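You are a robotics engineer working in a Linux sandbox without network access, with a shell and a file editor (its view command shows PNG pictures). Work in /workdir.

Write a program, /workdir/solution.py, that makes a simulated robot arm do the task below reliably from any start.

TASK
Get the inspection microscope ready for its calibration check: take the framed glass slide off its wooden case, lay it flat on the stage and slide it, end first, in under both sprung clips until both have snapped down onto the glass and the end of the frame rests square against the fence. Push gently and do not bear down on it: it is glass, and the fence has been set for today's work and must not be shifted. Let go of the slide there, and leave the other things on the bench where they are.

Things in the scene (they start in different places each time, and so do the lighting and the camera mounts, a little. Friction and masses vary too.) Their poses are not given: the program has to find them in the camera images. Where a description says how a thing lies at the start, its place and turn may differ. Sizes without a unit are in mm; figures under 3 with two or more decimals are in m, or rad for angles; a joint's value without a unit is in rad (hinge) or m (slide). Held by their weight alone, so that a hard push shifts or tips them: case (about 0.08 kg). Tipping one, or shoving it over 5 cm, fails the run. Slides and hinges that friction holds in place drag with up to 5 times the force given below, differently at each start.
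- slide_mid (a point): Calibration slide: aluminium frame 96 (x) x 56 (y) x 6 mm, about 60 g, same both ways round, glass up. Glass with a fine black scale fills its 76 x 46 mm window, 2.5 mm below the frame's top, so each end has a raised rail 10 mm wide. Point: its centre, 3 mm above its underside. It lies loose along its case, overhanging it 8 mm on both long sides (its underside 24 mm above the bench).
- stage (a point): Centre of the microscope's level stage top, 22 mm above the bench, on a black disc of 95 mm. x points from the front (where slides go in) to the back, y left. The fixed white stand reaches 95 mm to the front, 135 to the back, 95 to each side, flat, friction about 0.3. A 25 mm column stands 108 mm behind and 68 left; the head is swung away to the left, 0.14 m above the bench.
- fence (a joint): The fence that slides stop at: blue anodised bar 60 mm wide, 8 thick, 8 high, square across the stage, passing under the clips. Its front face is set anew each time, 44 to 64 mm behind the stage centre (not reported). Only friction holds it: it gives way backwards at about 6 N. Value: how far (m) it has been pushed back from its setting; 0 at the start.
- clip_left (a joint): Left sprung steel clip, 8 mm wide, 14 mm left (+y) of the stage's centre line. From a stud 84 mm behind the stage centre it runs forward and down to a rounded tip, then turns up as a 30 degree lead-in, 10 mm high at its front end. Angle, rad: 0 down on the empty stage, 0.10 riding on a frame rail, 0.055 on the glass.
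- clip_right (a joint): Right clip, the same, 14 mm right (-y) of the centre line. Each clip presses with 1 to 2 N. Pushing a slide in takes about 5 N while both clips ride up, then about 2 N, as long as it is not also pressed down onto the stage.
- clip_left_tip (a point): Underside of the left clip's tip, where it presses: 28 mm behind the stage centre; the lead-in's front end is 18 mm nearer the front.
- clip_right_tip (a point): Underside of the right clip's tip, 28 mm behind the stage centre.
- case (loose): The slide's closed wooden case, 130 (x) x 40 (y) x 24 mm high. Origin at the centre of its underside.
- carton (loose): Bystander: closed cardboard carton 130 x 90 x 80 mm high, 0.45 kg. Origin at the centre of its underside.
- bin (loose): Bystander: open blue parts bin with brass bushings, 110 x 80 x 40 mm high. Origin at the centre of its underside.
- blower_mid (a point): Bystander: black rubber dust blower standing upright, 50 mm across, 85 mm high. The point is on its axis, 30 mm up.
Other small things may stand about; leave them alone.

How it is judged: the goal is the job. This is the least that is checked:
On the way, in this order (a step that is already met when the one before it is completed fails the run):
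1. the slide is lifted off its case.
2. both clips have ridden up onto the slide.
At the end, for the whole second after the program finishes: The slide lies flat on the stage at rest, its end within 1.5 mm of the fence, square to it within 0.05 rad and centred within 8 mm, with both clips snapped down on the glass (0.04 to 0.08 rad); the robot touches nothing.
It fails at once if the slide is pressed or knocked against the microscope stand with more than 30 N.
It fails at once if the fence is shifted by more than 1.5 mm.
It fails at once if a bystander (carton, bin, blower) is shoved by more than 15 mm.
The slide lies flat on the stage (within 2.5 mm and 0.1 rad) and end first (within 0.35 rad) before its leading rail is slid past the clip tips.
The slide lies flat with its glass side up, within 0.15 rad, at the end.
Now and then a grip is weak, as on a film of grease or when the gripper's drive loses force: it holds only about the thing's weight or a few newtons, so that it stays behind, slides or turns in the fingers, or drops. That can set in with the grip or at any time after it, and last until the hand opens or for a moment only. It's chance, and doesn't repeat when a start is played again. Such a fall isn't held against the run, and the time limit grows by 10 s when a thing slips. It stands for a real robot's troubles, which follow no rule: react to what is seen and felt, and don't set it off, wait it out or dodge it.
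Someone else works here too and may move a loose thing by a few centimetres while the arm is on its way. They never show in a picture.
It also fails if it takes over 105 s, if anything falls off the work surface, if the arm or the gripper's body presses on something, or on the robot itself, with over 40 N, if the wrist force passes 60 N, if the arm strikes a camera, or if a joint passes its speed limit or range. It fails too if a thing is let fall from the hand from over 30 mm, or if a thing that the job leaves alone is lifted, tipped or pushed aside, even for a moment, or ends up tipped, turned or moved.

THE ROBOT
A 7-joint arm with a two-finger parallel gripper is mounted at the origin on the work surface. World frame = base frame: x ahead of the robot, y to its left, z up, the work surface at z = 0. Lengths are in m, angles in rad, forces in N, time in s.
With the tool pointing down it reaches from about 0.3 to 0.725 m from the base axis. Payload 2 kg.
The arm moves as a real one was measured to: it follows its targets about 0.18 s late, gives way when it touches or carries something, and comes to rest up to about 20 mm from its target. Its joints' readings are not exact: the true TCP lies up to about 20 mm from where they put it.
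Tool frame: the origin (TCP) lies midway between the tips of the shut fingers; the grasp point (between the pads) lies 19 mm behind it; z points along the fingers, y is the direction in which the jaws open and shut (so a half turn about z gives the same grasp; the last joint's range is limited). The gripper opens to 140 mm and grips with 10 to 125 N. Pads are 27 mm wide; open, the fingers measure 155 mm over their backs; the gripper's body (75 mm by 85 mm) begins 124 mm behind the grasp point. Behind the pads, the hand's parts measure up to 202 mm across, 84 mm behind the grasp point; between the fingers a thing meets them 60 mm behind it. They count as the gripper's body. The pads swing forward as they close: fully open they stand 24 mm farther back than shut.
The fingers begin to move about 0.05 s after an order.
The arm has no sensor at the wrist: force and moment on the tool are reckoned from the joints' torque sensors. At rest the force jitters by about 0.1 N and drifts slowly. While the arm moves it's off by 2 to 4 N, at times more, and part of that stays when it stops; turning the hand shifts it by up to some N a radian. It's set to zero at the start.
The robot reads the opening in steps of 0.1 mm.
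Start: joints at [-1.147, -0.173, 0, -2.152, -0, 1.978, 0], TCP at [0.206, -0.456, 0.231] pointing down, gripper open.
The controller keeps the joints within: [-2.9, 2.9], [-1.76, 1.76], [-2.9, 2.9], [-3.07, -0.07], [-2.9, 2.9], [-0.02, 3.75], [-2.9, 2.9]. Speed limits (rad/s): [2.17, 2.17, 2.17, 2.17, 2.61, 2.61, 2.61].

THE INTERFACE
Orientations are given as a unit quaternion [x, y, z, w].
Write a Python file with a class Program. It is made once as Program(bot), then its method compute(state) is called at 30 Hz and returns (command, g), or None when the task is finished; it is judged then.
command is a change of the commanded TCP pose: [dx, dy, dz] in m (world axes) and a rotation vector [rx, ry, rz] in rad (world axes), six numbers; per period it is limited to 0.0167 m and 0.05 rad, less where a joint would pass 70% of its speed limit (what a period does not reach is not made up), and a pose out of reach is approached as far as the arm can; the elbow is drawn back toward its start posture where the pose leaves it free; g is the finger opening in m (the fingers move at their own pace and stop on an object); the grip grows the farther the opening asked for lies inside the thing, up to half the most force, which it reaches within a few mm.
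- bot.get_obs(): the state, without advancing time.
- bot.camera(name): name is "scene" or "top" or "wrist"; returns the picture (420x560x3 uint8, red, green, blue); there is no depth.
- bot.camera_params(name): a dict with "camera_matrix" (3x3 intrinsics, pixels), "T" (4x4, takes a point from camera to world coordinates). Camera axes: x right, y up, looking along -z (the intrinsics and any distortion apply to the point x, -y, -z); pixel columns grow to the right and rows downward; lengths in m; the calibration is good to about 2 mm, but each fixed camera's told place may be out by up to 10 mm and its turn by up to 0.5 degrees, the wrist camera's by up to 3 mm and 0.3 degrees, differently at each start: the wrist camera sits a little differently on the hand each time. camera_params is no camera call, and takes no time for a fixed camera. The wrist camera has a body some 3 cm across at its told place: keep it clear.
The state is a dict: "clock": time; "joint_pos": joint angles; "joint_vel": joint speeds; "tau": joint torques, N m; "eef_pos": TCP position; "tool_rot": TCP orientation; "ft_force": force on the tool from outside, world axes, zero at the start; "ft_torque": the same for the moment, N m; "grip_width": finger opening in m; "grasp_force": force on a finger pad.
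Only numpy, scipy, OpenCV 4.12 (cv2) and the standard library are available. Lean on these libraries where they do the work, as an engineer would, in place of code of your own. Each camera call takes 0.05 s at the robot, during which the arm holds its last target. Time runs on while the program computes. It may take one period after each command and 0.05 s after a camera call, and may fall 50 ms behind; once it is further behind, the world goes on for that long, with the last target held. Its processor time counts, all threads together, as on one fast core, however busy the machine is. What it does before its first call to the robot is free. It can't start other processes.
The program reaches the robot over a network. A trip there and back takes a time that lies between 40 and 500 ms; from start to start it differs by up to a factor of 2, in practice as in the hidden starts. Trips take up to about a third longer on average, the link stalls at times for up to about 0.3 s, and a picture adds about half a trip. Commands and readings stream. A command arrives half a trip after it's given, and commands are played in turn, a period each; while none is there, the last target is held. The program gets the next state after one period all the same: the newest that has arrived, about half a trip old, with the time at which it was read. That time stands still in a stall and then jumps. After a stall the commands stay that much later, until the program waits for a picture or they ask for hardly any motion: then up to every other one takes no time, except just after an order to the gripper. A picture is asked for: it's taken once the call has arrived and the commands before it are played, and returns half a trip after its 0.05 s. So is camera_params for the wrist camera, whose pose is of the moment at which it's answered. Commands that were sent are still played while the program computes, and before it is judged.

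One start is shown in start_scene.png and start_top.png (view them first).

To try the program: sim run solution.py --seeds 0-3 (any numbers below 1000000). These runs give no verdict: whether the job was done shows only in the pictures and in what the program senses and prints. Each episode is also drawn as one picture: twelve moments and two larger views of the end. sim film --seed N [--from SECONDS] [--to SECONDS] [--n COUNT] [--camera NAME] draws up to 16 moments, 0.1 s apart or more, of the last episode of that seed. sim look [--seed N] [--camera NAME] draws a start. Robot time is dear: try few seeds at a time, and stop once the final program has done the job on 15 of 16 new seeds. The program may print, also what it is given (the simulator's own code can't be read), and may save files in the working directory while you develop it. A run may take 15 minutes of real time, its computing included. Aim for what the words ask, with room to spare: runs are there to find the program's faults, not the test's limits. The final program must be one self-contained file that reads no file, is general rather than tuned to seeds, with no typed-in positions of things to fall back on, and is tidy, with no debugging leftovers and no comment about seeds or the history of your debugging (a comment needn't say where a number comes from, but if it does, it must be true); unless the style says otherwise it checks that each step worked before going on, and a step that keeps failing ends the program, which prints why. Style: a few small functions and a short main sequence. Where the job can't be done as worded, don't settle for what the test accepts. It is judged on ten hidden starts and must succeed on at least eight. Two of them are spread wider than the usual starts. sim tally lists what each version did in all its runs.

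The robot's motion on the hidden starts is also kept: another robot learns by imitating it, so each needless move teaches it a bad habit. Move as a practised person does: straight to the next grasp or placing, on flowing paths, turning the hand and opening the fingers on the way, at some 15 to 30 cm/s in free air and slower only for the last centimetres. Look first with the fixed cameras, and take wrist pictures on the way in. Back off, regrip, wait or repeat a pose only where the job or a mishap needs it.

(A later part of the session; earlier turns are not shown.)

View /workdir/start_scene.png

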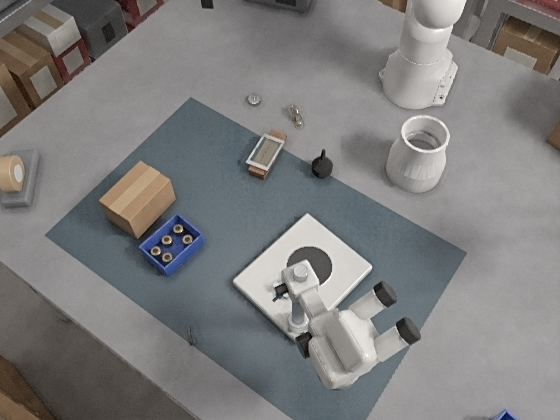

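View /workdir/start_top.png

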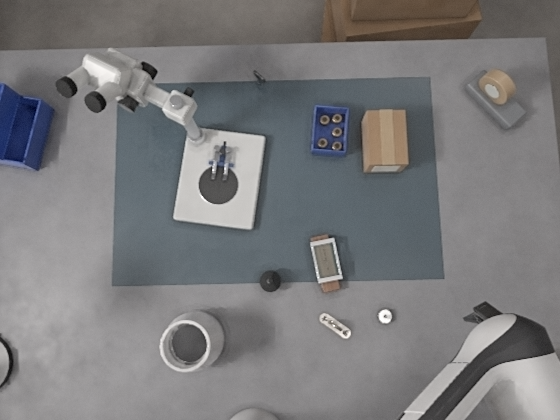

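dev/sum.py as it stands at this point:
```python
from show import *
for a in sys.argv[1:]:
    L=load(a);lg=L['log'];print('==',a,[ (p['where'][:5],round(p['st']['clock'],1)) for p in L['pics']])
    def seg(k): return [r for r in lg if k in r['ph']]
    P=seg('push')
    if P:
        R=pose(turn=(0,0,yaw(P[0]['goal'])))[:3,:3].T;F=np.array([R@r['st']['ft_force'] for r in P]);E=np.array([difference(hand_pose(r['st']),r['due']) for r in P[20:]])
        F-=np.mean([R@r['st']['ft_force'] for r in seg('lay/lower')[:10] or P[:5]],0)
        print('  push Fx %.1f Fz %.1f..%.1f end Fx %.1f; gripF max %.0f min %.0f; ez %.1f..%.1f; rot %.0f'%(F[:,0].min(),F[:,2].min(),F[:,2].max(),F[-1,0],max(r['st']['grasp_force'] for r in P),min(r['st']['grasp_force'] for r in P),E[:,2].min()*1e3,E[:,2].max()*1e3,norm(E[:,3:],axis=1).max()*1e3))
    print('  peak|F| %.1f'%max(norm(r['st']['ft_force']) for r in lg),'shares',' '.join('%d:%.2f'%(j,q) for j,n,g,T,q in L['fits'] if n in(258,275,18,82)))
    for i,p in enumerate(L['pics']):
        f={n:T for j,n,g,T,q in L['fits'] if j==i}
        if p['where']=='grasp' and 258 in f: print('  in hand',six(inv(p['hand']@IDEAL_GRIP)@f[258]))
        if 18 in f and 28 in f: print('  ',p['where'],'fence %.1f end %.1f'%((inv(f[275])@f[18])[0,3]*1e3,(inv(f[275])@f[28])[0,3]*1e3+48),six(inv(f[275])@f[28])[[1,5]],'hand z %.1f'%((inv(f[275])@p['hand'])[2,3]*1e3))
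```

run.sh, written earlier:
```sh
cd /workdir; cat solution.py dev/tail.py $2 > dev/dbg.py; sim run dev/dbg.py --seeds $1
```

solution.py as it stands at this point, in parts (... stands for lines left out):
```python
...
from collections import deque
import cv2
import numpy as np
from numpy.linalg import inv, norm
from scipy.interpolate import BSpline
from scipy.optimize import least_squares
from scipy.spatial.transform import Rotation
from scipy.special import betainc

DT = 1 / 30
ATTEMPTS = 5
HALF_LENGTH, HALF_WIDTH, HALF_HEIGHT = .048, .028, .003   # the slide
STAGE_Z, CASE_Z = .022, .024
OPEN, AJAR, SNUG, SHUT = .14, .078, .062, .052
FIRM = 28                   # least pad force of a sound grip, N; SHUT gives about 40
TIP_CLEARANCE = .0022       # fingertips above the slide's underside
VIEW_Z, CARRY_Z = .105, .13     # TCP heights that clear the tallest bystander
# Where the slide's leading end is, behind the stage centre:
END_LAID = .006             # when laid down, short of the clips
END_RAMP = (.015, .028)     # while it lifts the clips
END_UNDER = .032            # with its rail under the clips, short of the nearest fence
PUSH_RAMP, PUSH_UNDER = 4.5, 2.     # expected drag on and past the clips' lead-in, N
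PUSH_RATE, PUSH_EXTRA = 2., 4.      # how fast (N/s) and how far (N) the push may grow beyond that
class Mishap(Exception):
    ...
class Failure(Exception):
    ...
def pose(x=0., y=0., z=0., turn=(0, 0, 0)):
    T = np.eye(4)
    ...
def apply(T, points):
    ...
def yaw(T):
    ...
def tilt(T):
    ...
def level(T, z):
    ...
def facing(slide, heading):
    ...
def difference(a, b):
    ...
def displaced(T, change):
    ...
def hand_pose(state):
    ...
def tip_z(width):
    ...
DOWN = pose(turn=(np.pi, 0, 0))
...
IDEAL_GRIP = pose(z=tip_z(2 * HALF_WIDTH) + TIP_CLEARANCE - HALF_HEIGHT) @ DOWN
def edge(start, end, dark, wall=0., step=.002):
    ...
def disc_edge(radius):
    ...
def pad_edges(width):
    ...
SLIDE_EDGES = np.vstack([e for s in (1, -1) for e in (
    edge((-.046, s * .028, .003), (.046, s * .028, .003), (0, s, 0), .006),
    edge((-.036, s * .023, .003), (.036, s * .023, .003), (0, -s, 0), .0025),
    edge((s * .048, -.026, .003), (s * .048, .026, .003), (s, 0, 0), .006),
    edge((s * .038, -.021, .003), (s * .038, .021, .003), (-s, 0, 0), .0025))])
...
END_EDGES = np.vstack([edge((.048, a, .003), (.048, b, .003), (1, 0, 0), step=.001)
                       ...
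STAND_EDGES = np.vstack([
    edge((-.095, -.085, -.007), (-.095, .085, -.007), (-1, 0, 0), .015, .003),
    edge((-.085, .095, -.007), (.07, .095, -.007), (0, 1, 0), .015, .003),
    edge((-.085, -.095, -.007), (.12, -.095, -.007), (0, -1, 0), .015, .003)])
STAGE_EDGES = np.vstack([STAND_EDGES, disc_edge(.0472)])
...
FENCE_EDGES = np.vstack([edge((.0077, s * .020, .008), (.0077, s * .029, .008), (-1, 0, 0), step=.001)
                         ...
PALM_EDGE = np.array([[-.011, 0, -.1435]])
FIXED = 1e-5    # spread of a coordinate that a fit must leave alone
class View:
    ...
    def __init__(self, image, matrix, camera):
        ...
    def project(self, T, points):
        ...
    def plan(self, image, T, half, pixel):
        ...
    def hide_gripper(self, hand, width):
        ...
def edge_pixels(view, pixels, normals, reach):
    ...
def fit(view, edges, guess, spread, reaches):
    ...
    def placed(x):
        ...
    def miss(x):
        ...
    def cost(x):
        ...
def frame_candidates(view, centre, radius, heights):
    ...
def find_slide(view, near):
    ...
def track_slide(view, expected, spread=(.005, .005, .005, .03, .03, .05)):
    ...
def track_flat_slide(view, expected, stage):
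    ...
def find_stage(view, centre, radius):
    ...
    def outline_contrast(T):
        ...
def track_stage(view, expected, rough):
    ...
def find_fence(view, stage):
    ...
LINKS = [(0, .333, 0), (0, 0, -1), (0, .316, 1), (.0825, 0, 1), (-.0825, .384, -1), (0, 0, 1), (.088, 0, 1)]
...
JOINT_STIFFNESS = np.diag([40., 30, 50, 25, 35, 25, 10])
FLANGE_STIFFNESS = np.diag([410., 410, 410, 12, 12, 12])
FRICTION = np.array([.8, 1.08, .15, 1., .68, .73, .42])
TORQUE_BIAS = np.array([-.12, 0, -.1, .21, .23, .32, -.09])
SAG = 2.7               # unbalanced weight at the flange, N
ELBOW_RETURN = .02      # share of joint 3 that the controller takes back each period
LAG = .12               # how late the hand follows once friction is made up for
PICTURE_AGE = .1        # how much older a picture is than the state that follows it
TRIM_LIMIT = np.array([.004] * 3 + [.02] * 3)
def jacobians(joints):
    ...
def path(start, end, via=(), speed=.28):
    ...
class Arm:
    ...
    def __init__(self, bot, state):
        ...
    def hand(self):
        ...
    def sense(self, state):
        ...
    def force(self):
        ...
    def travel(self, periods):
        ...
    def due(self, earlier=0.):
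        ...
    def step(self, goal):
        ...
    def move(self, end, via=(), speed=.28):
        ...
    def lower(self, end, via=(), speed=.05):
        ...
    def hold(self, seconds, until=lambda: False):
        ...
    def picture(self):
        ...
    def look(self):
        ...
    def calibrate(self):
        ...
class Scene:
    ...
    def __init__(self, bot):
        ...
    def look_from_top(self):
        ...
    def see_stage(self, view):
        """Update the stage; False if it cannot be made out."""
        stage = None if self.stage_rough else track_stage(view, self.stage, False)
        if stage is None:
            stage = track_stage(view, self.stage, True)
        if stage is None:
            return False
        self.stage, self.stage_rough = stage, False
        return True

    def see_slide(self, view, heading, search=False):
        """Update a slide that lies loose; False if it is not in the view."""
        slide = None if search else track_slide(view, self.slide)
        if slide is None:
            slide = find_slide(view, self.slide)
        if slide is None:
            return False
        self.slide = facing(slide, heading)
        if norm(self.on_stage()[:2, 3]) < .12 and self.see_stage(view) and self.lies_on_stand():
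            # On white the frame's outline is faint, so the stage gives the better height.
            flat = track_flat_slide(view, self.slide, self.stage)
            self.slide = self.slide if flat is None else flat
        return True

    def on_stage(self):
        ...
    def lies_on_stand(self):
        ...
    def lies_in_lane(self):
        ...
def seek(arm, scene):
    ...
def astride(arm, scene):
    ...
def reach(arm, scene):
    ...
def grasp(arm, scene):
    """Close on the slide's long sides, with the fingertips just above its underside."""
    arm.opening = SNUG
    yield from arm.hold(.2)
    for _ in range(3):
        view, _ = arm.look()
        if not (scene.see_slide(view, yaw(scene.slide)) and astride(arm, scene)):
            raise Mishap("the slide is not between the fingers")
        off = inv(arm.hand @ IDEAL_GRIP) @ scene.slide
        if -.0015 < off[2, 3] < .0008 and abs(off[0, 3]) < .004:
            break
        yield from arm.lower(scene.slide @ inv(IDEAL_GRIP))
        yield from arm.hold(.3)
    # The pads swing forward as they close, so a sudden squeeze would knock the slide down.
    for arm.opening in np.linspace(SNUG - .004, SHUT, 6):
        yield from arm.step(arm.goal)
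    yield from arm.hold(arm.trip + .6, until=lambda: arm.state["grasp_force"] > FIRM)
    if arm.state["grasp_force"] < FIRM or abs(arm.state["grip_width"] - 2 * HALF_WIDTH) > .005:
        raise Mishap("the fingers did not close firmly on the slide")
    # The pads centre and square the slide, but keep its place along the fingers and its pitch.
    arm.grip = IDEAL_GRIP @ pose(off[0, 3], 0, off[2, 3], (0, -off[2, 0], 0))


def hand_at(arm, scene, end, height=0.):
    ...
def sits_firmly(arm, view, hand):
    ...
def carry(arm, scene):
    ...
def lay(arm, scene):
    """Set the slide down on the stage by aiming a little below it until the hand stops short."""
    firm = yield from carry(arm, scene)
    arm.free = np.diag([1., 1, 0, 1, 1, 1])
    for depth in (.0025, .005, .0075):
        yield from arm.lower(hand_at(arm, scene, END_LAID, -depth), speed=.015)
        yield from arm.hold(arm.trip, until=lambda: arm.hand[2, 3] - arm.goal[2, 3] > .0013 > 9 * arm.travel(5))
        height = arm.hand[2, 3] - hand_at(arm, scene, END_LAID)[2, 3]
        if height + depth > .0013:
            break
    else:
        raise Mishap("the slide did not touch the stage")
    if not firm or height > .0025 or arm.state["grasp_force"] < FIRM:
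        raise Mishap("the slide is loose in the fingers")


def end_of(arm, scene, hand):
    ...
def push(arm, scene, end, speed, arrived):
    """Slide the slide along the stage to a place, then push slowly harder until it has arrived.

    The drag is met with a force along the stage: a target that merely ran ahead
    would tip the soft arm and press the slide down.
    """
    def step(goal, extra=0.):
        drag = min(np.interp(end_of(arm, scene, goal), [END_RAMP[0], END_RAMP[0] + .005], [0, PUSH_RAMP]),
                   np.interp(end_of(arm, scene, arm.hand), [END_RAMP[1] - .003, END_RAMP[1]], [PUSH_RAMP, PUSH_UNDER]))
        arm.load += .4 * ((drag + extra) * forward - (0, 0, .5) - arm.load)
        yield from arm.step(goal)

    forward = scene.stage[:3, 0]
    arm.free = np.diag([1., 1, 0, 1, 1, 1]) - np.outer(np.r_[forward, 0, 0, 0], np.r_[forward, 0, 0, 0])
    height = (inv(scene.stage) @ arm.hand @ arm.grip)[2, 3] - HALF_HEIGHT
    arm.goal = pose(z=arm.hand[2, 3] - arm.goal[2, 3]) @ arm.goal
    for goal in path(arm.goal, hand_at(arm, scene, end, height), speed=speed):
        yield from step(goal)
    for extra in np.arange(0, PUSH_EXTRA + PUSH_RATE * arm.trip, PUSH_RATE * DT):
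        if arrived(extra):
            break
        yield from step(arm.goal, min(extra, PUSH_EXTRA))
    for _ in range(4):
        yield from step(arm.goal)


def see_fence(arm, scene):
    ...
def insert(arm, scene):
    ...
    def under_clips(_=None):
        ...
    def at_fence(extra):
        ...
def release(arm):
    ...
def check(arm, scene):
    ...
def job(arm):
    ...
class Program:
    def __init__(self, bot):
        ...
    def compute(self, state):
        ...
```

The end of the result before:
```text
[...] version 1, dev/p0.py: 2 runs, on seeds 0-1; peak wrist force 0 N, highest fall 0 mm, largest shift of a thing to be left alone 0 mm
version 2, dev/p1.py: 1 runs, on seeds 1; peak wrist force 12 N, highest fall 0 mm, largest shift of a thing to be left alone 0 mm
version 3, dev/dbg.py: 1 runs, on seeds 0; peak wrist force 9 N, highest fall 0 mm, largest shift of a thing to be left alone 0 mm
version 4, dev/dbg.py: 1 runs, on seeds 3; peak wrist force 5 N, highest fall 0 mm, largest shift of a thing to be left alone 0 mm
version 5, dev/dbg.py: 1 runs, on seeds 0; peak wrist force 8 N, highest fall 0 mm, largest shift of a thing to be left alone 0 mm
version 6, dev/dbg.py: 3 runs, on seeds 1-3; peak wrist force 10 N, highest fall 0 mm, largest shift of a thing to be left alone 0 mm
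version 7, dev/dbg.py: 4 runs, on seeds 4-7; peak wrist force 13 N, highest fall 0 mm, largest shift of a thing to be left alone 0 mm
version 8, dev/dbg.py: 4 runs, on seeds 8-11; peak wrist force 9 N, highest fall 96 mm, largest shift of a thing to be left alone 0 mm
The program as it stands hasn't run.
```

```bash
cd /workdir && sed -n 284,471p solution.py
```

```text
    r = np.hypot(*np.mgrid[-34:35, -34:35]) * pixel
    disc, ring = r < .045, (r > .052) & (r < .085)
    response = cv2.filter2D(view.plan(view.white, plane, half, pixel), -1, ring / ring.sum() - disc / disc.sum())
    middle = plane @ pose(*(np.array(cv2.minMaxLoc(response)[3]) - half) * pixel)

    def outline_contrast(T):
        sides = [view.project(T, STAND_EDGES[:, :3] + s * STAND_EDGES[:, 6:9]) for s in (-.004, .004)]
        inner, outer = cv2.remap(view.white, np.float32(sides), None, cv2.INTER_LINEAR)
        return np.mean(inner - outer)

    return max((middle @ pose(turn=(0, 0, a)) for a in np.arange(-np.pi, np.pi, .02)), key=outline_contrast)


def track_stage(view, expected, rough):
    """The stage near its expected pose, a few centimetres off if that is rough; or None."""
    if rough:
        expected, _ = fit(view, STAND_EDGES, expected, [.03] * 3 + [.003, .003, .1], (40, 12))
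    lean = .015 if rough else .002
    stage, share = fit(view, STAGE_EDGES, expected, [.005] * 3 + [lean, lean, .03], (6, 3, 1.5))
    return stage if share > .55 else None


def find_fence(view, stage):
    """How far behind the stage centre the fence's front face stands, or None."""
    pixel, half, middle = .0005, 60, .06
    plan = view.plan(view.image, stage @ pose(middle, 0, .008), half, pixel).astype(np.float32)
    blue = plan[..., 2] - plan[..., 0]
    profile = np.r_[blue[4:19], blue[-19:-4]].mean(axis=0)
    step = np.convolve(profile, np.r_[-np.ones(10), np.ones(10)], "same")
    rear = middle + (36 + step[36:94].argmax() - half) * pixel
    fence, share = fit(view, FENCE_EDGES, stage @ pose(rear - .008), [.005] + [FIXED] * 5, (2.5, 1.5))
    return (inv(stage) @ fence)[0, 3] if share > .4 else None


# ---------------------------------------------------------------- arm

# Link offsets a and d, and twist in quarter turns.
LINKS = [(0, .333, 0), (0, 0, -1), (0, .316, 1), (.0825, 0, 1), (-.0825, .384, -1), (0, 0, 1), (.088, 0, 1)]
# A spring and friction model of the arm, fitted to its recorded motion.
JOINT_STIFFNESS = np.diag([40., 30, 50, 25, 35, 25, 10])
FLANGE_STIFFNESS = np.diag([410., 410, 410, 12, 12, 12])
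FRICTION = np.array([.8, 1.08, .15, 1., .68, .73, .42])
TORQUE_BIAS = np.array([-.12, 0, -.1, .21, .23, .32, -.09])
SAG = 2.7               # unbalanced weight at the flange, N
ELBOW_RETURN = .02      # share of joint 3 that the controller takes back each period
LAG = .12               # how late the hand follows once friction is made up for
PICTURE_AGE = .1        # how much older a picture is than the state that follows it
TRIM_LIMIT = np.array([.004] * 3 + [.02] * 3)


def jacobians(joints):
    """Jacobians of the TCP and of the flange."""
    T, frames = np.eye(4), []
    for (a, d, twist), angle in zip(LINKS, joints):
        T = T @ pose(a, turn=(twist * np.pi / 2, 0, 0)) @ pose(z=d, turn=(0, 0, angle))
        frames.append(T)
    axes, origins = np.array(frames)[:, :3, 2], np.array(frames)[:, :3, 3]
    return [np.c_[np.cross(axes, T[:3, 3] + reach * T[:3, 2] - origins), axes].T for reach in (.351, .107)]


def path(start, end, via=(), speed=.28):
    """Poses, one a period, on a smooth curve that rounds the via poses and arrives gently."""
    knots = np.array([T[:3, 3] for T in (start, *via, end)])
    degree = min(2, len(knots) - 1)
    breaks = np.r_[[0] * degree, np.linspace(0, 1, len(knots) - degree + 1), [1] * degree]
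    points = BSpline(breaks, knots, degree)(np.linspace(0, 1, 200))
    arc = np.r_[0, np.cumsum(norm(np.diff(points, axis=0), axis=1))]
    turn = difference(end, start)[3:]
    duration = max(arc[-1] / speed + .7, norm(turn) / .75)
    for s in betainc(2.2, 3.5, np.linspace(0, 1, int(duration / DT) + 1)[1:]):
        goal = pose(turn=turn * s) @ start
        goal[:3, 3] = [np.interp(s * arc[-1], arc, axis) for axis in points.T]
        yield goal


class Arm:
    """Steers the hand along goal poses. Methods that move are generators of commands."""

    def __init__(self, bot, state):
        self.bot, self.state = bot, state
        self.goal = hand_pose(state)
        self.sent = pose(z=.002) @ self.goal    # at the start the hand hangs below its target
        self.goals = deque([self.goal] * 40, maxlen=40)
        self.states = deque([state] * 40, maxlen=40)
        self.opening = OPEN
        self.grip = None                # pose of the slide in the hand, while it is held
        self.load = np.zeros(3)         # force the hand is to exert
        self.free = np.eye(6)           # projects onto the directions in which nothing is touched
        self.trim = np.zeros(6)
        self.running = np.zeros(7)      # the way each joint last had to turn, -1 to 1
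        self.trips = []
        self.trip = self.matrix = self.mount = None

    @property
    def hand(self):
        return hand_pose(self.state)

    def sense(self, state):
        self.state = state
        self.states.append(state)

    def force(self):
        return np.mean([self.states[-i]["ft_force"] for i in range(1, 5)], axis=0)

    def travel(self, periods):
        """How far the hand has moved in the last few periods."""
        return norm(self.state["eef_pos"] - self.states[-1 - periods]["eef_pos"])

    def due(self, earlier=0.):
        """The goal that the newest reading should have reached by now."""
        return self.goals[-round((self.trip + LAG + earlier) / DT)]

    def step(self, goal):
        """One period: the goal, a slow trim, and the lead that overcomes friction and load."""
        if self.grip is not None and self.state["grip_width"] < SHUT + .0007 and self.state["grasp_force"] < 5:
            raise Mishap("the slide slipped out of the fingers")
        aim = displaced(self.goal, self.trim)
        if norm(goal[:3, 3] - self.due(.2)[:3, 3]) < .03:
            error = np.clip(self.free @ difference(self.due(), self.hand), -TRIM_LIMIT / 2, TRIM_LIMIT / 2)
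            self.trim = np.clip(self.trim + .4 * DT / (self.trip + .3) * error, -TRIM_LIMIT, TRIM_LIMIT)
        else:
            self.trim *= .97
        self.goal = goal
        self.goals.append(goal)

        joints = self.state["joint_pos"]
        tcp, flange = jacobians(joints)
        drift = -ELBOW_RETURN * joints[2] * np.eye(7)[2]
        motion = difference(displaced(goal, self.trim), aim)
        motion[:2] += .0001 * self.load[:2]     # while pushing, the joints keep running that way
        advance = drift + np.linalg.pinv(tcp) @ (motion - tcp @ drift)
        self.running = np.clip(self.running + np.clip(advance / .0003, -.3, .3), -1, 1)
        torque = .9 * FRICTION * self.running - TORQUE_BIAS + SAG * flange[2] + self.load @ tcp[:3]
        lead = tcp @ np.linalg.solve(JOINT_STIFFNESS + flange.T @ FLANGE_STIFFNESS @ flange, torque)

        change = difference(displaced(goal, self.trim + lead), self.sent)
        change /= max(1, norm(change[:3]) / .016, norm(change[3:]) / .048)
        self.sent = displaced(self.sent, change)
        yield change

    def move(self, end, via=(), speed=.28):
        for goal in path(self.goal, end, via, speed):
            yield from self.step(goal)

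    def lower(self, end, via=(), speed=.05):
        """Like move, but stops where the hand comes down on something."""
        unloaded = self.force()[2]
        for goal in path(self.goal, end, via, speed):
            if self.force()[2] - unloaded > 8:
                self.goal = pose(z=self.hand[2, 3] - self.goal[2, 3]) @ self.goal
                return
            yield from self.step(goal)

    def hold(self, seconds, until=lambda: False):
        for _ in range(round(seconds / DT)):
            if until():
                return
            yield from self.step(self.goal)

    def picture(self):
        """A wrist picture; the time it takes tells how long a trip over the link is."""
        asked = self.bot.get_obs()["clock"]
        image = self.bot.camera("wrist")
        self.sense(self.bot.get_obs())
        self.trips.append(self.state["clock"] - asked - .05)
        self.trip = np.clip(np.median(self.trips), .04, .7)
        self.goals.extend([self.goal] * len(self.goals))
        return image

    def look(self):
        """A wrist view, and the hand's pose at the moment it was taken."""
        image = self.picture()
        hand = displaced(self.hand, -PICTURE_AGE * jacobians(self.state["joint_pos"])[0] @ self.state["joint_vel"])
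        view = View(image, self.matrix, hand @ self.mount)
        view.hide_gripper(hand, self.state["grip_width"])
        return view, hand

    def calibrate(self):
        """Find how the wrist camera really sits on the hand from the fingertips in its picture."""
        told = self.bot.camera_params("wrist")
        image = self.picture()
        self.matrix, self.mount = told["camera_matrix"], inv(self.hand) @ told["T"]
        seen, share = fit(View(image, self.matrix, self.mount), pad_edges(self.state["grip_width"]),
                          np.eye(4), [.004] * 3 + [.002] * 3, (9, 3, 1.5))
        if share < .4:
            raise Failure("the fingertips cannot be seen")
        self.mount = inv(seen) @ self.mount
```

```bash
cd /workdir && cp solution.py dev/v8.py && python3 - <<'E'
s=open('solution.py').read()
def r(a,b):
    global s
    assert s.count(a)==1,a
    s=s.replace(a,b)
r("TIP_CLEARANCE = .0022 ","TIP_CLEARANCE = .0017 ")
r("""        self.slide = facing(slide, heading)
        if norm(""","""        slide = facing(slide, heading)
        change = difference(facing(self.slide, heading), slide)
        if not search and norm(change[:3]) < .003:
            # Glints blur the height and tilt in any one picture, so these are averaged.
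            slide = displaced(slide, change * (0, 0, .5, .5, .5, 0))
        self.slide = slide
        if norm(""")
r("if -.0015 < off[2, 3] < .0008 and","if -.0015 < off[2, 3] < .0007 and")
r("return stage if share > .55 else None","return stage if share > .6 else None")
r("""                self.goal = pose(z=self.hand[2, 3] - self.goal[2, 3]) @ self.goal
                return
            yield from self.step(goal)
""","""                self.ease()
                return
            yield from self.step(goal)

    def ease(self):
        \"\"\"Stop bearing down: make the hand's present height its goal.\"\"\"
        self.goal = pose(z=self.hand[2, 3] - self.goal[2, 3]) @ self.goal
""")
r("""    arm.goal = pose(z=arm.hand[2, 3] - arm.goal[2, 3]) @ arm.goal
    for goal""","""    arm.ease()
    for goal""")
r("""        raise Mishap("the slide did not touch the stage")
""","""        raise Mishap("the slide did not touch the stage")
    arm.ease()
""")
r("""    if rough:
        expected, _ = fit(view, STAND_EDGES, expected, [.03] * 3 + [.003, .003, .1], (40, 12))
    lean = .015 if rough else .002
    stage, share = fit(view, STAGE_EDGES, expected, [.005] * 3 + [lean, lean, .03], (6, 3, 1.5))
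    return stage if share > .6 else None
""","""    lean = .015 if rough else .002
    starts = [(0, 0), (.012, 0), (-.012, 0), (0, .012), (0, -.012)] if rough else [(0, 0)]
    for reaches, start in [((40, 12), starts[0])] * rough + [((12, 8), start) for start in starts]:
        guess = expected @ pose(*start)
        if rough:
            guess, _ = fit(view, STAND_EDGES, guess, [.03] * 3 + [.003, .003, .1], reaches)
        stage, share = fit(view, STAGE_EDGES, guess, [.005] * 3 + [lean, lean, .03], (6, 3, 1.5))
        if share > .6:
            return stage
    return None
""")
open('solution.py','w').write(s)
E
cat dev/show.py | head -40; ls -t data | head -30
```

```text
import sys,pickle,glob,os;sys.path.insert(0,'.')
from solution import *
np.set_printoptions(linewidth=220,formatter={'float':lambda x:'%5.1f'%x})
def load(a):
    return pickle.load(open(sorted(glob.glob('data/run_*'),key=os.path.getmtime)[int(a)] if int(a)<0 else f'data/run_{a}.pkl','rb'))
def six(T): return np.r_[T[:3,3],cv2.Rodrigues(T[:3,:3])[0].ravel()]*1e3
def view(p):
    v=View(p['img'],p['K'],p['hand']@p['mount']);v.hide_gripper(p['hand'],p['st']['grip_width']);return v
def trace(L,n=4,t0=0,t1=1e9):
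    ks=[p['k'] for p in L['pics']]
    for i,r in enumerate(L['log']):
        st=r['st']
        if not t0<=st['clock']<=t1: continue
        if i in ks: print('-- picture',ks.index(i))
        if i%n==0:
            H=hand_pose(st);R=pose(turn=(0,0,yaw(r['goal'])))[:3,:3].T;b=lambda d:np.r_[R@d[:3],R@d[3:]]*1e3
            print('%5.2f'%st['clock'],R@H[:3,3]*1e3,'e',b(difference(H,r['due'])),'c',b(difference(r['sent'],r['goal']))[[0,1,2]],'F',R@st['ft_force'],'%.1f %.0f'%(st['grip_width']*1e3,st['grasp_force']),r['ph'][-22:])
def sheet(L,out='m1.png',idx=None,k=2,cols=4,over=True):
    ims=[]
    for i,p in enumerate(L['pics']):
        if idx is not None and i not in idx: continue
        v=view(p);x,y,w,h=160,130,240,230;im=cv2.resize(p['img'][y:y+h,x:x+w],None,fx=k,fy=k,interpolation=cv2.INTER_CUBIC)
        for j,n,g,T,q in L['fits']:
            if j==i and over:
                for E in(SLIDE_EDGES,STAGE_EDGES,FENCE_EDGES):
                    if len(E)==n:
                        for u in v.project(T,E[::2,:3]): cv2.circle(im,tuple((((u-[x,y]+.5)*k-.5)*16).round().astype(int).tolist()),12,(255,0,0),-1,cv2.LINE_AA,4)
        cv2.putText(im,'%d %s %.1f'%(i,p['where'],p['st']['clock']),(5,18),0,.6,(255,255,0),2);ims.append(im)
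    while len(ims)%cols: ims.append(0*ims[0])
    cv2.imwrite(out,np.vstack([np.hstack(ims[i:i+cols]) for i in range(0,len(ims),cols)])[...,::-1])
def fits(L):
    for j,n,g,T,q in L['fits']: print(j,n,six(T),'%.2f'%q,'d',six(inv(g)@T))
if __name__=='__main__':
    L=load(sys.argv[1]);a=[float(x) for x in sys.argv[2:]]
    if a: trace(L,int(a[0]),*a[1:])
    fits(L);sheet(L)
def resid(v,T,E):
    p=E[:,:3];u=v.project(T,p);a=v.project(T,p+.001*E[:,3:6])-u;n=a[:,::-1]*(1,-1)/norm(a,axis=1)[:,None];n*=np.sign(((v.project(T,p+.001*E[:,6:9])-u)*n).sum(1))[:,None]
    s,c,vis=edge_pixels(v,u,n,2.5);r=((s-u)*n).sum(1);key=np.cumsum(np.r_[0,(abs(np.diff(E[:,3:9],axis=0)).sum(1)>.5)])
    return ' '.join('%5.2f(%3.0f)'%(np.median(r[(key==k)&(c>0)]),np.median(c[(key==k)&(c>0)])) if ((key==k)&(c>0)).sum()>3 else '   -      ' for k in range(key[-1]+1))
run_219900007.pkl
run_219892110.pkl
run_219890052.pkl
run_219887537.pkl
run_2197895.pkl
run_2197884.pkl
run_2197866.pkl
run_2196065.pkl
run_2196032.pkl
run_2196013.pkl
run_2194928.pkl
run_2190975.pkl
x.npy
run_2185186.pkl
p1.pkl
p0_1799217734.28.pkl
p0_1799217733.13.pkl
```

```bash
cd /workdir && python3 - <<'E'
s=open('solution.py').read()
i=s.index('def track_stage(');j=s.index('def find_fence(')
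s=s[:i]+'''def track_stage(view, expected, lean=.002):
    stage, share = fit(view, STAGE_EDGES, expected, [.005] * 3 + [lean, lean, .03], (6, 3, 1.5))
    return stage if share > .6 else None


def catch_stage(view, rough):
    """The stage, from a pose that may be a few centimetres off; or None."""
    for x, y, reach in [(0, 0, 40)] + [(x, y, 18) for x in (0, -.015, .015) for y in (0, -.015, .015)]:
        guess, _ = fit(view, STAND_EDGES, rough @ pose(x, y), [.03] * 3 + [.003, .003, .1], (reach, 12))
        stage = track_stage(view, guess, lean=.015)
        if stage is not None:
            return stage
    return None


'''+s[j:]
s=s.replace("track_stage(view, self.stage, False)","track_stage(view, self.stage)").replace("track_stage(view, self.stage, True)","catch_stage(view, self.stage)")
open('solution.py','w').write(s)
E
cat > dev/cs.py <<'E'
from show import *
import time
rng=np.random.default_rng(0)
for f in sorted(glob.glob('data/run_*'),key=os.path.getmtime)[-11:]:
    L=pickle.load(open(f,'rb'))
    for i,p in enumerate(L['pics']):
        S=[(T,q) for j,n,g,T,q in L['fits'] if j==i and n==275]
        if p['where']=='carry' and S and S[-1][1]>.6:
            v=view(p);T=S[-1][0];o=[];t=time.process_time()
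            for k in range(8):
                r=catch_stage(v,T@pose(*rng.uniform(-1,1,3)*(.028,.028,.012),(0,0,rng.normal()*.03)))
                o.append('None' if r is None else '%.1f'%(norm(r[:3,3]-T[:3,3])*1e3))
            print(f,i,'%.2f'%S[-1][1],o,'%.2fs'%((time.process_time()-t)/8));break
E
python3 dev/cs.py
```

```text
data/run_2197866.pkl 4 0.75 ['0.0', '0.0', '0.0', '0.0', '0.0', '0.0', '0.0', '0.0'] 0.02s
data/run_2197884.pkl 3 0.76 ['0.1', '0.1', '0.1', '0.1', '0.1', '0.1', '0.1', '0.0'] 0.02s
data/run_2197895.pkl 4 0.76 ['0.1', '0.1', '0.1', '0.1', '0.1', '0.1', '0.1', 'None'] 0.09s
data/run_219887537.pkl 6 0.92 ['0.2', '0.2', '0.2', '0.3', '0.2', '0.3', '0.2', '0.2'] 0.02s
data/run_219890052.pkl 6 0.81 ['0.1', '0.0', '0.1', '0.1', '0.1', '0.1', '0.1', '0.1'] 0.02s
data/run_219892110.pkl 7 0.93 ['0.0', '0.0', '0.0', '0.0', '0.0', '0.0', '0.0', '0.0'] 0.02s
data/run_219900007.pkl 8 0.67 ['0.1', '0.0', '0.1', '0.1', '0.1', '0.1', '0.1', '5.4'] 0.02s
```

```bash
cd /workdir && python3 - <<'E'
s=open('solution.py').read()
i=s.index('def track_stage(');j=s.index('def find_fence(')
s=s[:i]+'''def track_stage(view, expected):
    stage, share = fit(view, STAGE_EDGES, expected, [.005] * 3 + [.002, .002, .03], (6, 3, 1.5))
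    return stage if share > .55 else None


def catch_stage(view, rough):
    """The stage, from a pose that may be a few centimetres off; or None."""
    best, most = None, .5
    for x, y, reach in [(0, 0, 40)] + [(x, y, 18) for x in (0, -.015, .015) for y in (0, -.015, .015)]:
        guess, _ = fit(view, STAND_EDGES, rough @ pose(x, y), [.03] * 3 + [.003, .003, .1], (reach, 12))
        stage, share = fit(view, STAGE_EDGES, guess, [.005] * 3 + [.015, .015, .03], (6, 3, 1.5))
        if share > .66:
            return stage
        if share > most:
            best, most = stage, share
    return best


'''+s[j:]
open('solution.py','w').write(s)
E
python3 dev/cs.py; sh dev/run.sh 12-15 | tee out.txt | grep -v drawn; python3 dev/sum.py $(grep -o 'run_[0-9]*' out.txt | cut -c5-)
```

```text
data/run_2197866.pkl 4 0.75 ['0.0', '0.0', '0.0', '0.0', '0.0', '0.0', '0.0', '0.0'] 0.02s
data/run_2197884.pkl 3 0.76 ['0.1', '0.1', '0.1', '0.1', '0.1', '0.1', '0.1', '0.0'] 0.02s
data/run_2197895.pkl 4 0.76 ['0.1', '0.1', '0.1', '0.1', '0.1', '0.1', '0.1', 'None'] 0.09s
data/run_219887537.pkl 6 0.92 ['0.2', '0.2', '0.2', '0.3', '0.2', '0.3', '0.2', '0.2'] 0.02s
data/run_219890052.pkl 6 0.81 ['0.1', '0.0', '0.1', '0.1', '0.1', '0.1', '0.1', '0.1'] 0.02s
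data/run_219892110.pkl 7 0.93 ['0.0', '0.0', '0.0', '0.0', '0.0', '0.0', '0.0', '0.0'] 0.02s
data/run_219900007.pkl 8 0.67 ['0.1', '0.0', '0.1', '0.1', '0.1', '0.1', '0.1', '0.1'] 0.03s
seed 12: ran (23.94 s, 0.12 s of it while the program computed)
  peaks (forces smoothed over 0.04 s; joint_speed as a share of its limit): {'wrist_N': 9.13, 'joint_speed': 0.54}
  printed:
    Done: the slide lies -0.0 mm from the fence, 0.6 mm off centre, 0.005 rad askew
    /workdir/data/run_220069842.pkl trip 0.40
seed 13: stopped at 16.46 s: the arm or the gripper's body pressed on something with over 40 N (gripper body on stand_c7) (16.46 s, 0.15 s of it while the program computed)
  peaks (forces smoothed over 0.04 s; joint_speed as a share of its limit): {'wrist_N': 26.08, 'joint_speed': 0.42}
  printed:
    Trying again: the slide slipped out of the fingers
seed 14: ran (29.66 s, 0.47 s of it while the program computed)
  peaks (forces smoothed over 0.04 s; joint_speed as a share of its limit): {'wrist_N': 6.23, 'joint_speed': 0.32}
  printed:
    Trying again: the slide is loose in the fingers
    Trying again: the slide slipped out of the fingers
    Done: the slide lies 0.5 mm from the fence, 1.3 mm off centre, -0.000 rad askew
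    /workdir/data/run_220108744.pkl trip 0.32
seed 15: ran (25.6 s, 0.17 s of it while the program computed)
  peaks (forces smoothed over 0.04 s; joint_speed as a share of its limit): {'wrist_N': 8.44, 'joint_speed': 0.28}
  printed:
    Done: the slide lies 0.5 mm from the fence, 0.7 mm off centre, -0.004 rad askew
    /workdir/data/run_220073058.pkl trip 0.49
4 run
== 220069842 [('seek', 4.0), ('reach', 5.7), ('grasp', 7.4), ('carry', 10.2), ('carry', 11.9), ('see_f', 17.2), ('check', 22.5)]
  push Fx -10.3 Fz -4.6..14.1 end Fx -3.9; gripF max 52 min 41; ez -0.2..0.6; rot 8
  peak|F| 19.5 shares -1:0.87 0:1.00 1:1.00 2:1.00 3:0.81 3:0.51 4:0.92 4:0.76 5:0.87 5:0.72 5:0.94 6:0.89 6:0.84 6:0.91 6:1.00
  in hand [  0.8  -0.0   0.1   5.9   0.7   1.4]
   see_fence fence 50.5 end 35.2 [ -0.7  -0.7] hand z -0.2
   check fence 50.1 end 50.2 [  0.6   4.9] hand z 50.5
== 220108744 [('seek', 3.7), ('reach', 5.4), ('grasp', 7.0), ('carry', 9.9), ('carry', 11.5), ('job', 15.0), ('grasp', 16.6), ('job', 18.9), ('grasp', 21.0), ('see_f', 23.7), ('check', 28.2)]
  push Fx -6.2 Fz -0.9..11.8 end Fx -3.9; gripF max 41 min 1; ez -0.4..5.5; rot 24
  peak|F| 16.7 shares -1:0.85 0:0.92 1:0.85 2:0.78 3:0.80 3:0.69 4:0.91 4:0.81 5:0.66 5:0.66 5:0.65 5:0.17 5:0.66 5:0.66 5:0.65 5:0.28 5:0.94 5:0.63 6:0.66 6:0.93 6:0.64 7:0.69 7:0.69 7:0.42 7:0.35 7:0.69 7:0.69 7:0.48 7:0.32 7:0.89 7:0.69 8:0.75 8:0.90 8:0.67 9:0.88 9:0.50 9:0.61 10:0.83 10:0.91 10:0.75 10:0.56
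  in hand [  0.9   0.1  -1.2 -14.8  10.9  -0.9]
  in hand [ -0.9  -0.1  -0.1  -0.9   3.9   0.6]
  in hand [  2.6   1.0   0.6   0.6  -4.0   1.3]
   see_fence fence 56.3 end 32.5 [  1.8  -7.2] hand z 0.4
   check fence 56.4 end 55.9 [  1.3  -0.2] hand z 51.1
== 220073058 [('seek', 3.9), ('reach', 5.7), ('grasp', 7.7), ('grasp', 9.2), ('carry', 12.3), ('carry', 14.2), ('see_f', 18.5), ('check', 24.1)]
  push Fx -9.3 Fz -2.6..17.7 end Fx -2.2; gripF max 53 min 41; ez -0.3..0.2; rot 7
  peak|F| 21.6 shares -1:0.84 0:0.95 1:0.82 2:0.80 3:0.78 4:0.77 4:0.60 5:0.92 5:0.73 6:0.80 6:0.65 6:0.76 7:0.86 7:0.90 7:0.86 7:0.83
  in hand [  0.0   0.7  -2.5   5.5   4.6  -0.4]
  in hand [ -1.0   0.3   0.6   5.2  -1.5  -1.1]
   see_fence fence 54.4 end 35.2 [ -0.1  -3.0] hand z -0.8
   check fence 55.0 end 54.5 [  0.7  -4.4] hand z 49.9
```

```bash
cd /workdir && cat out.txt | grep drawn; sim film --seed 13 --from 8 --to 16.4 --n 12; sim film --seed 13 --from 8 --to 16.4 --n 12 --camera top; ls -t pics | head
```

```text
seed 12 drawn, picture: /workdir/pics/film_21_12.png
seed 13 drawn, picture: /workdir/pics/film_21_13.png
seed 14 drawn, picture: /workdir/pics/film_21_14.png
seed 15 drawn, picture: /workdir/pics/film_21_15.png
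picture: /workdir/pics/part_0_13.png
picture: /workdir/pics/part_1_13.png
part_1_13.png
part_0_13.png
film_21_15.png
film_21_14.png
film_21_13.png
film_21_12.png
film_17_11.png
film_17_10.png
film_17_9.png
film_17_8.png
```

View /workdir/pics/part_0_13.png

View /workdir/pics/part_1_13.png

View /workdir/pics/film_21_13.png

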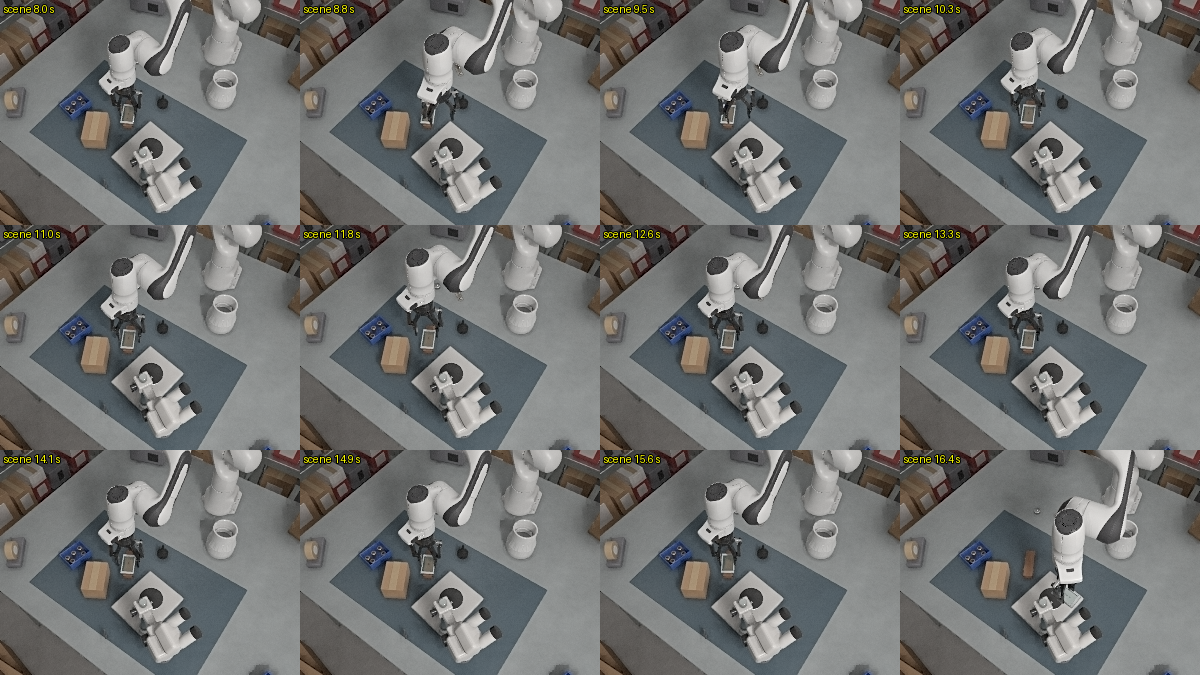

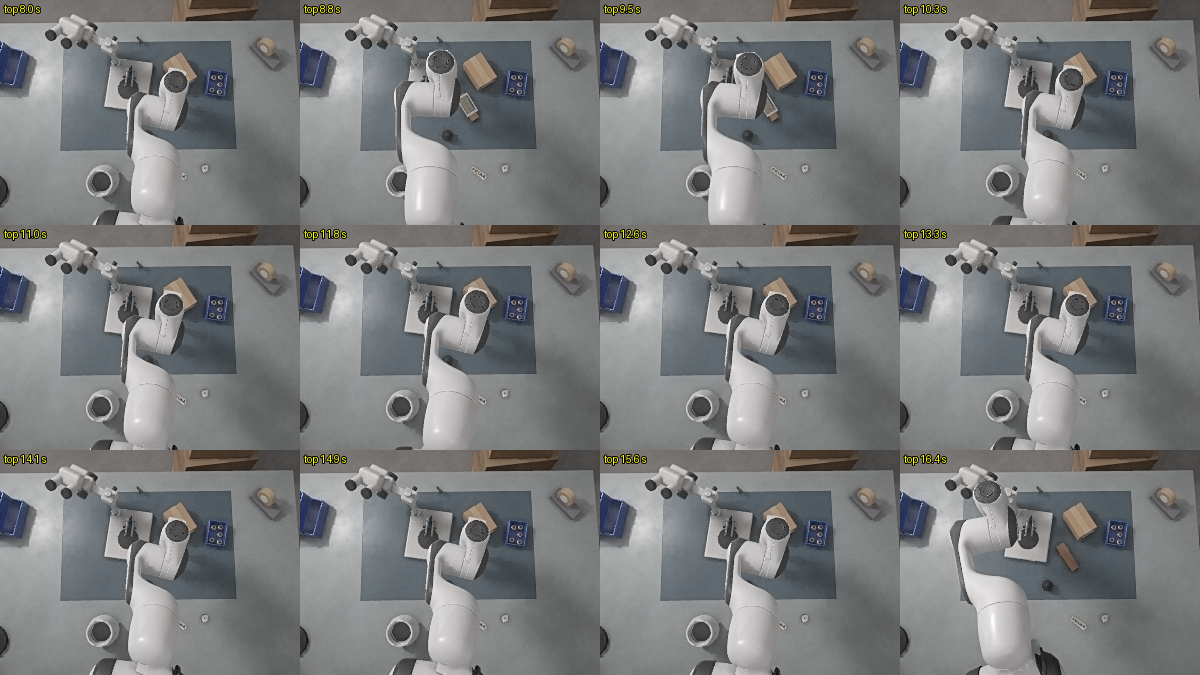

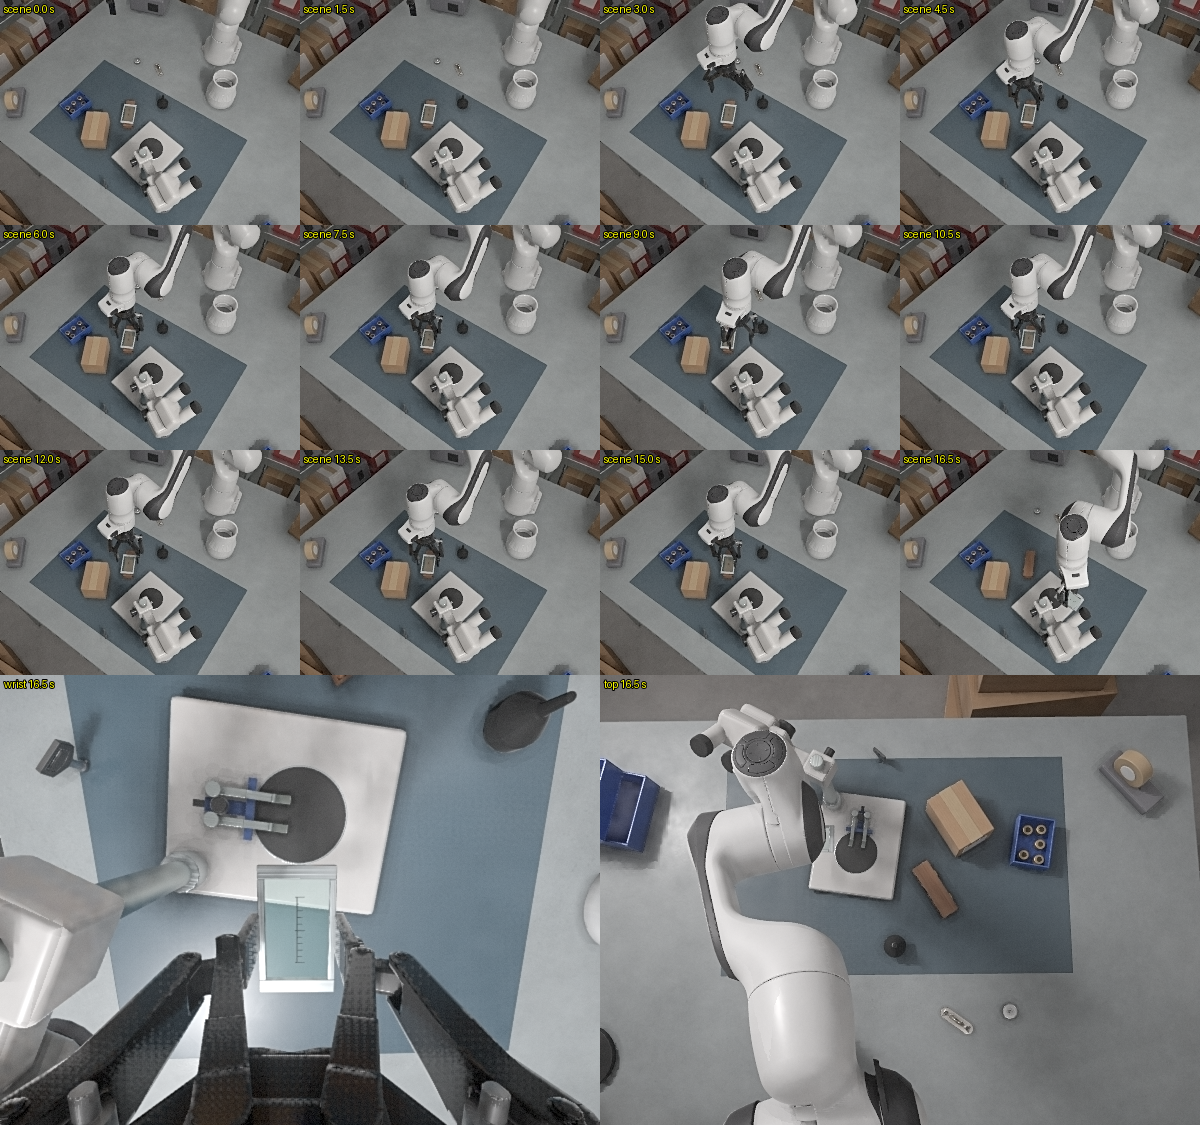

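```bash
cd /workdir && ls . dev pics | head -150; sim look --seed 13 --camera top; sim look --help
```

```text
.:
data
dev
m1.png
m2.png
m3.png
out.txt
pics
s-1.png
s-2.png
s-3.png
solution.py
start_scene.png
start_top.png

dev:
a0.py
a1.py
a10.py
a11.py
a2.py
a3.py
a4.py
a5.py
a6.py
a7.py
a8.py
a9.py
coarse.py
cs.py
dbg.py
drop.py
dyn.py
e1.py
fake.py
id2.py
ident.py
kin.py
p0.py
p1.py
run.sh
sh.py
show.py
sum.py
tail.py
v8.py
vis.py
z.py
zf.py

pics:
film_13_4.png
film_13_5.png
film_13_6.png
film_13_7.png
film_17_10.png
film_17_11.png
film_17_8.png
film_17_9.png
film_21_12.png
film_21_13.png
film_21_14.png
film_21_15.png
film_3_1.png
film_4_0.png
film_5_3.png
film_6_0.png
film_9_1.png
film_9_2.png
film_9_3.png
look_1.png
look_10.png
look_11.png
look_12.png
look_13.png
look_2.png
look_3.png
look_4.png
look_5.png
look_6.png
look_7.png
look_8.png
look_9.png
part_0_13.png
part_1_13.png
picture: /workdir/pics/look_14.png
usage: sim look [-h] [--seed SEED] [--camera CAMERA]

options:
  -h, --help       show this help message and exit
  --seed SEED
  --camera CAMERA
```

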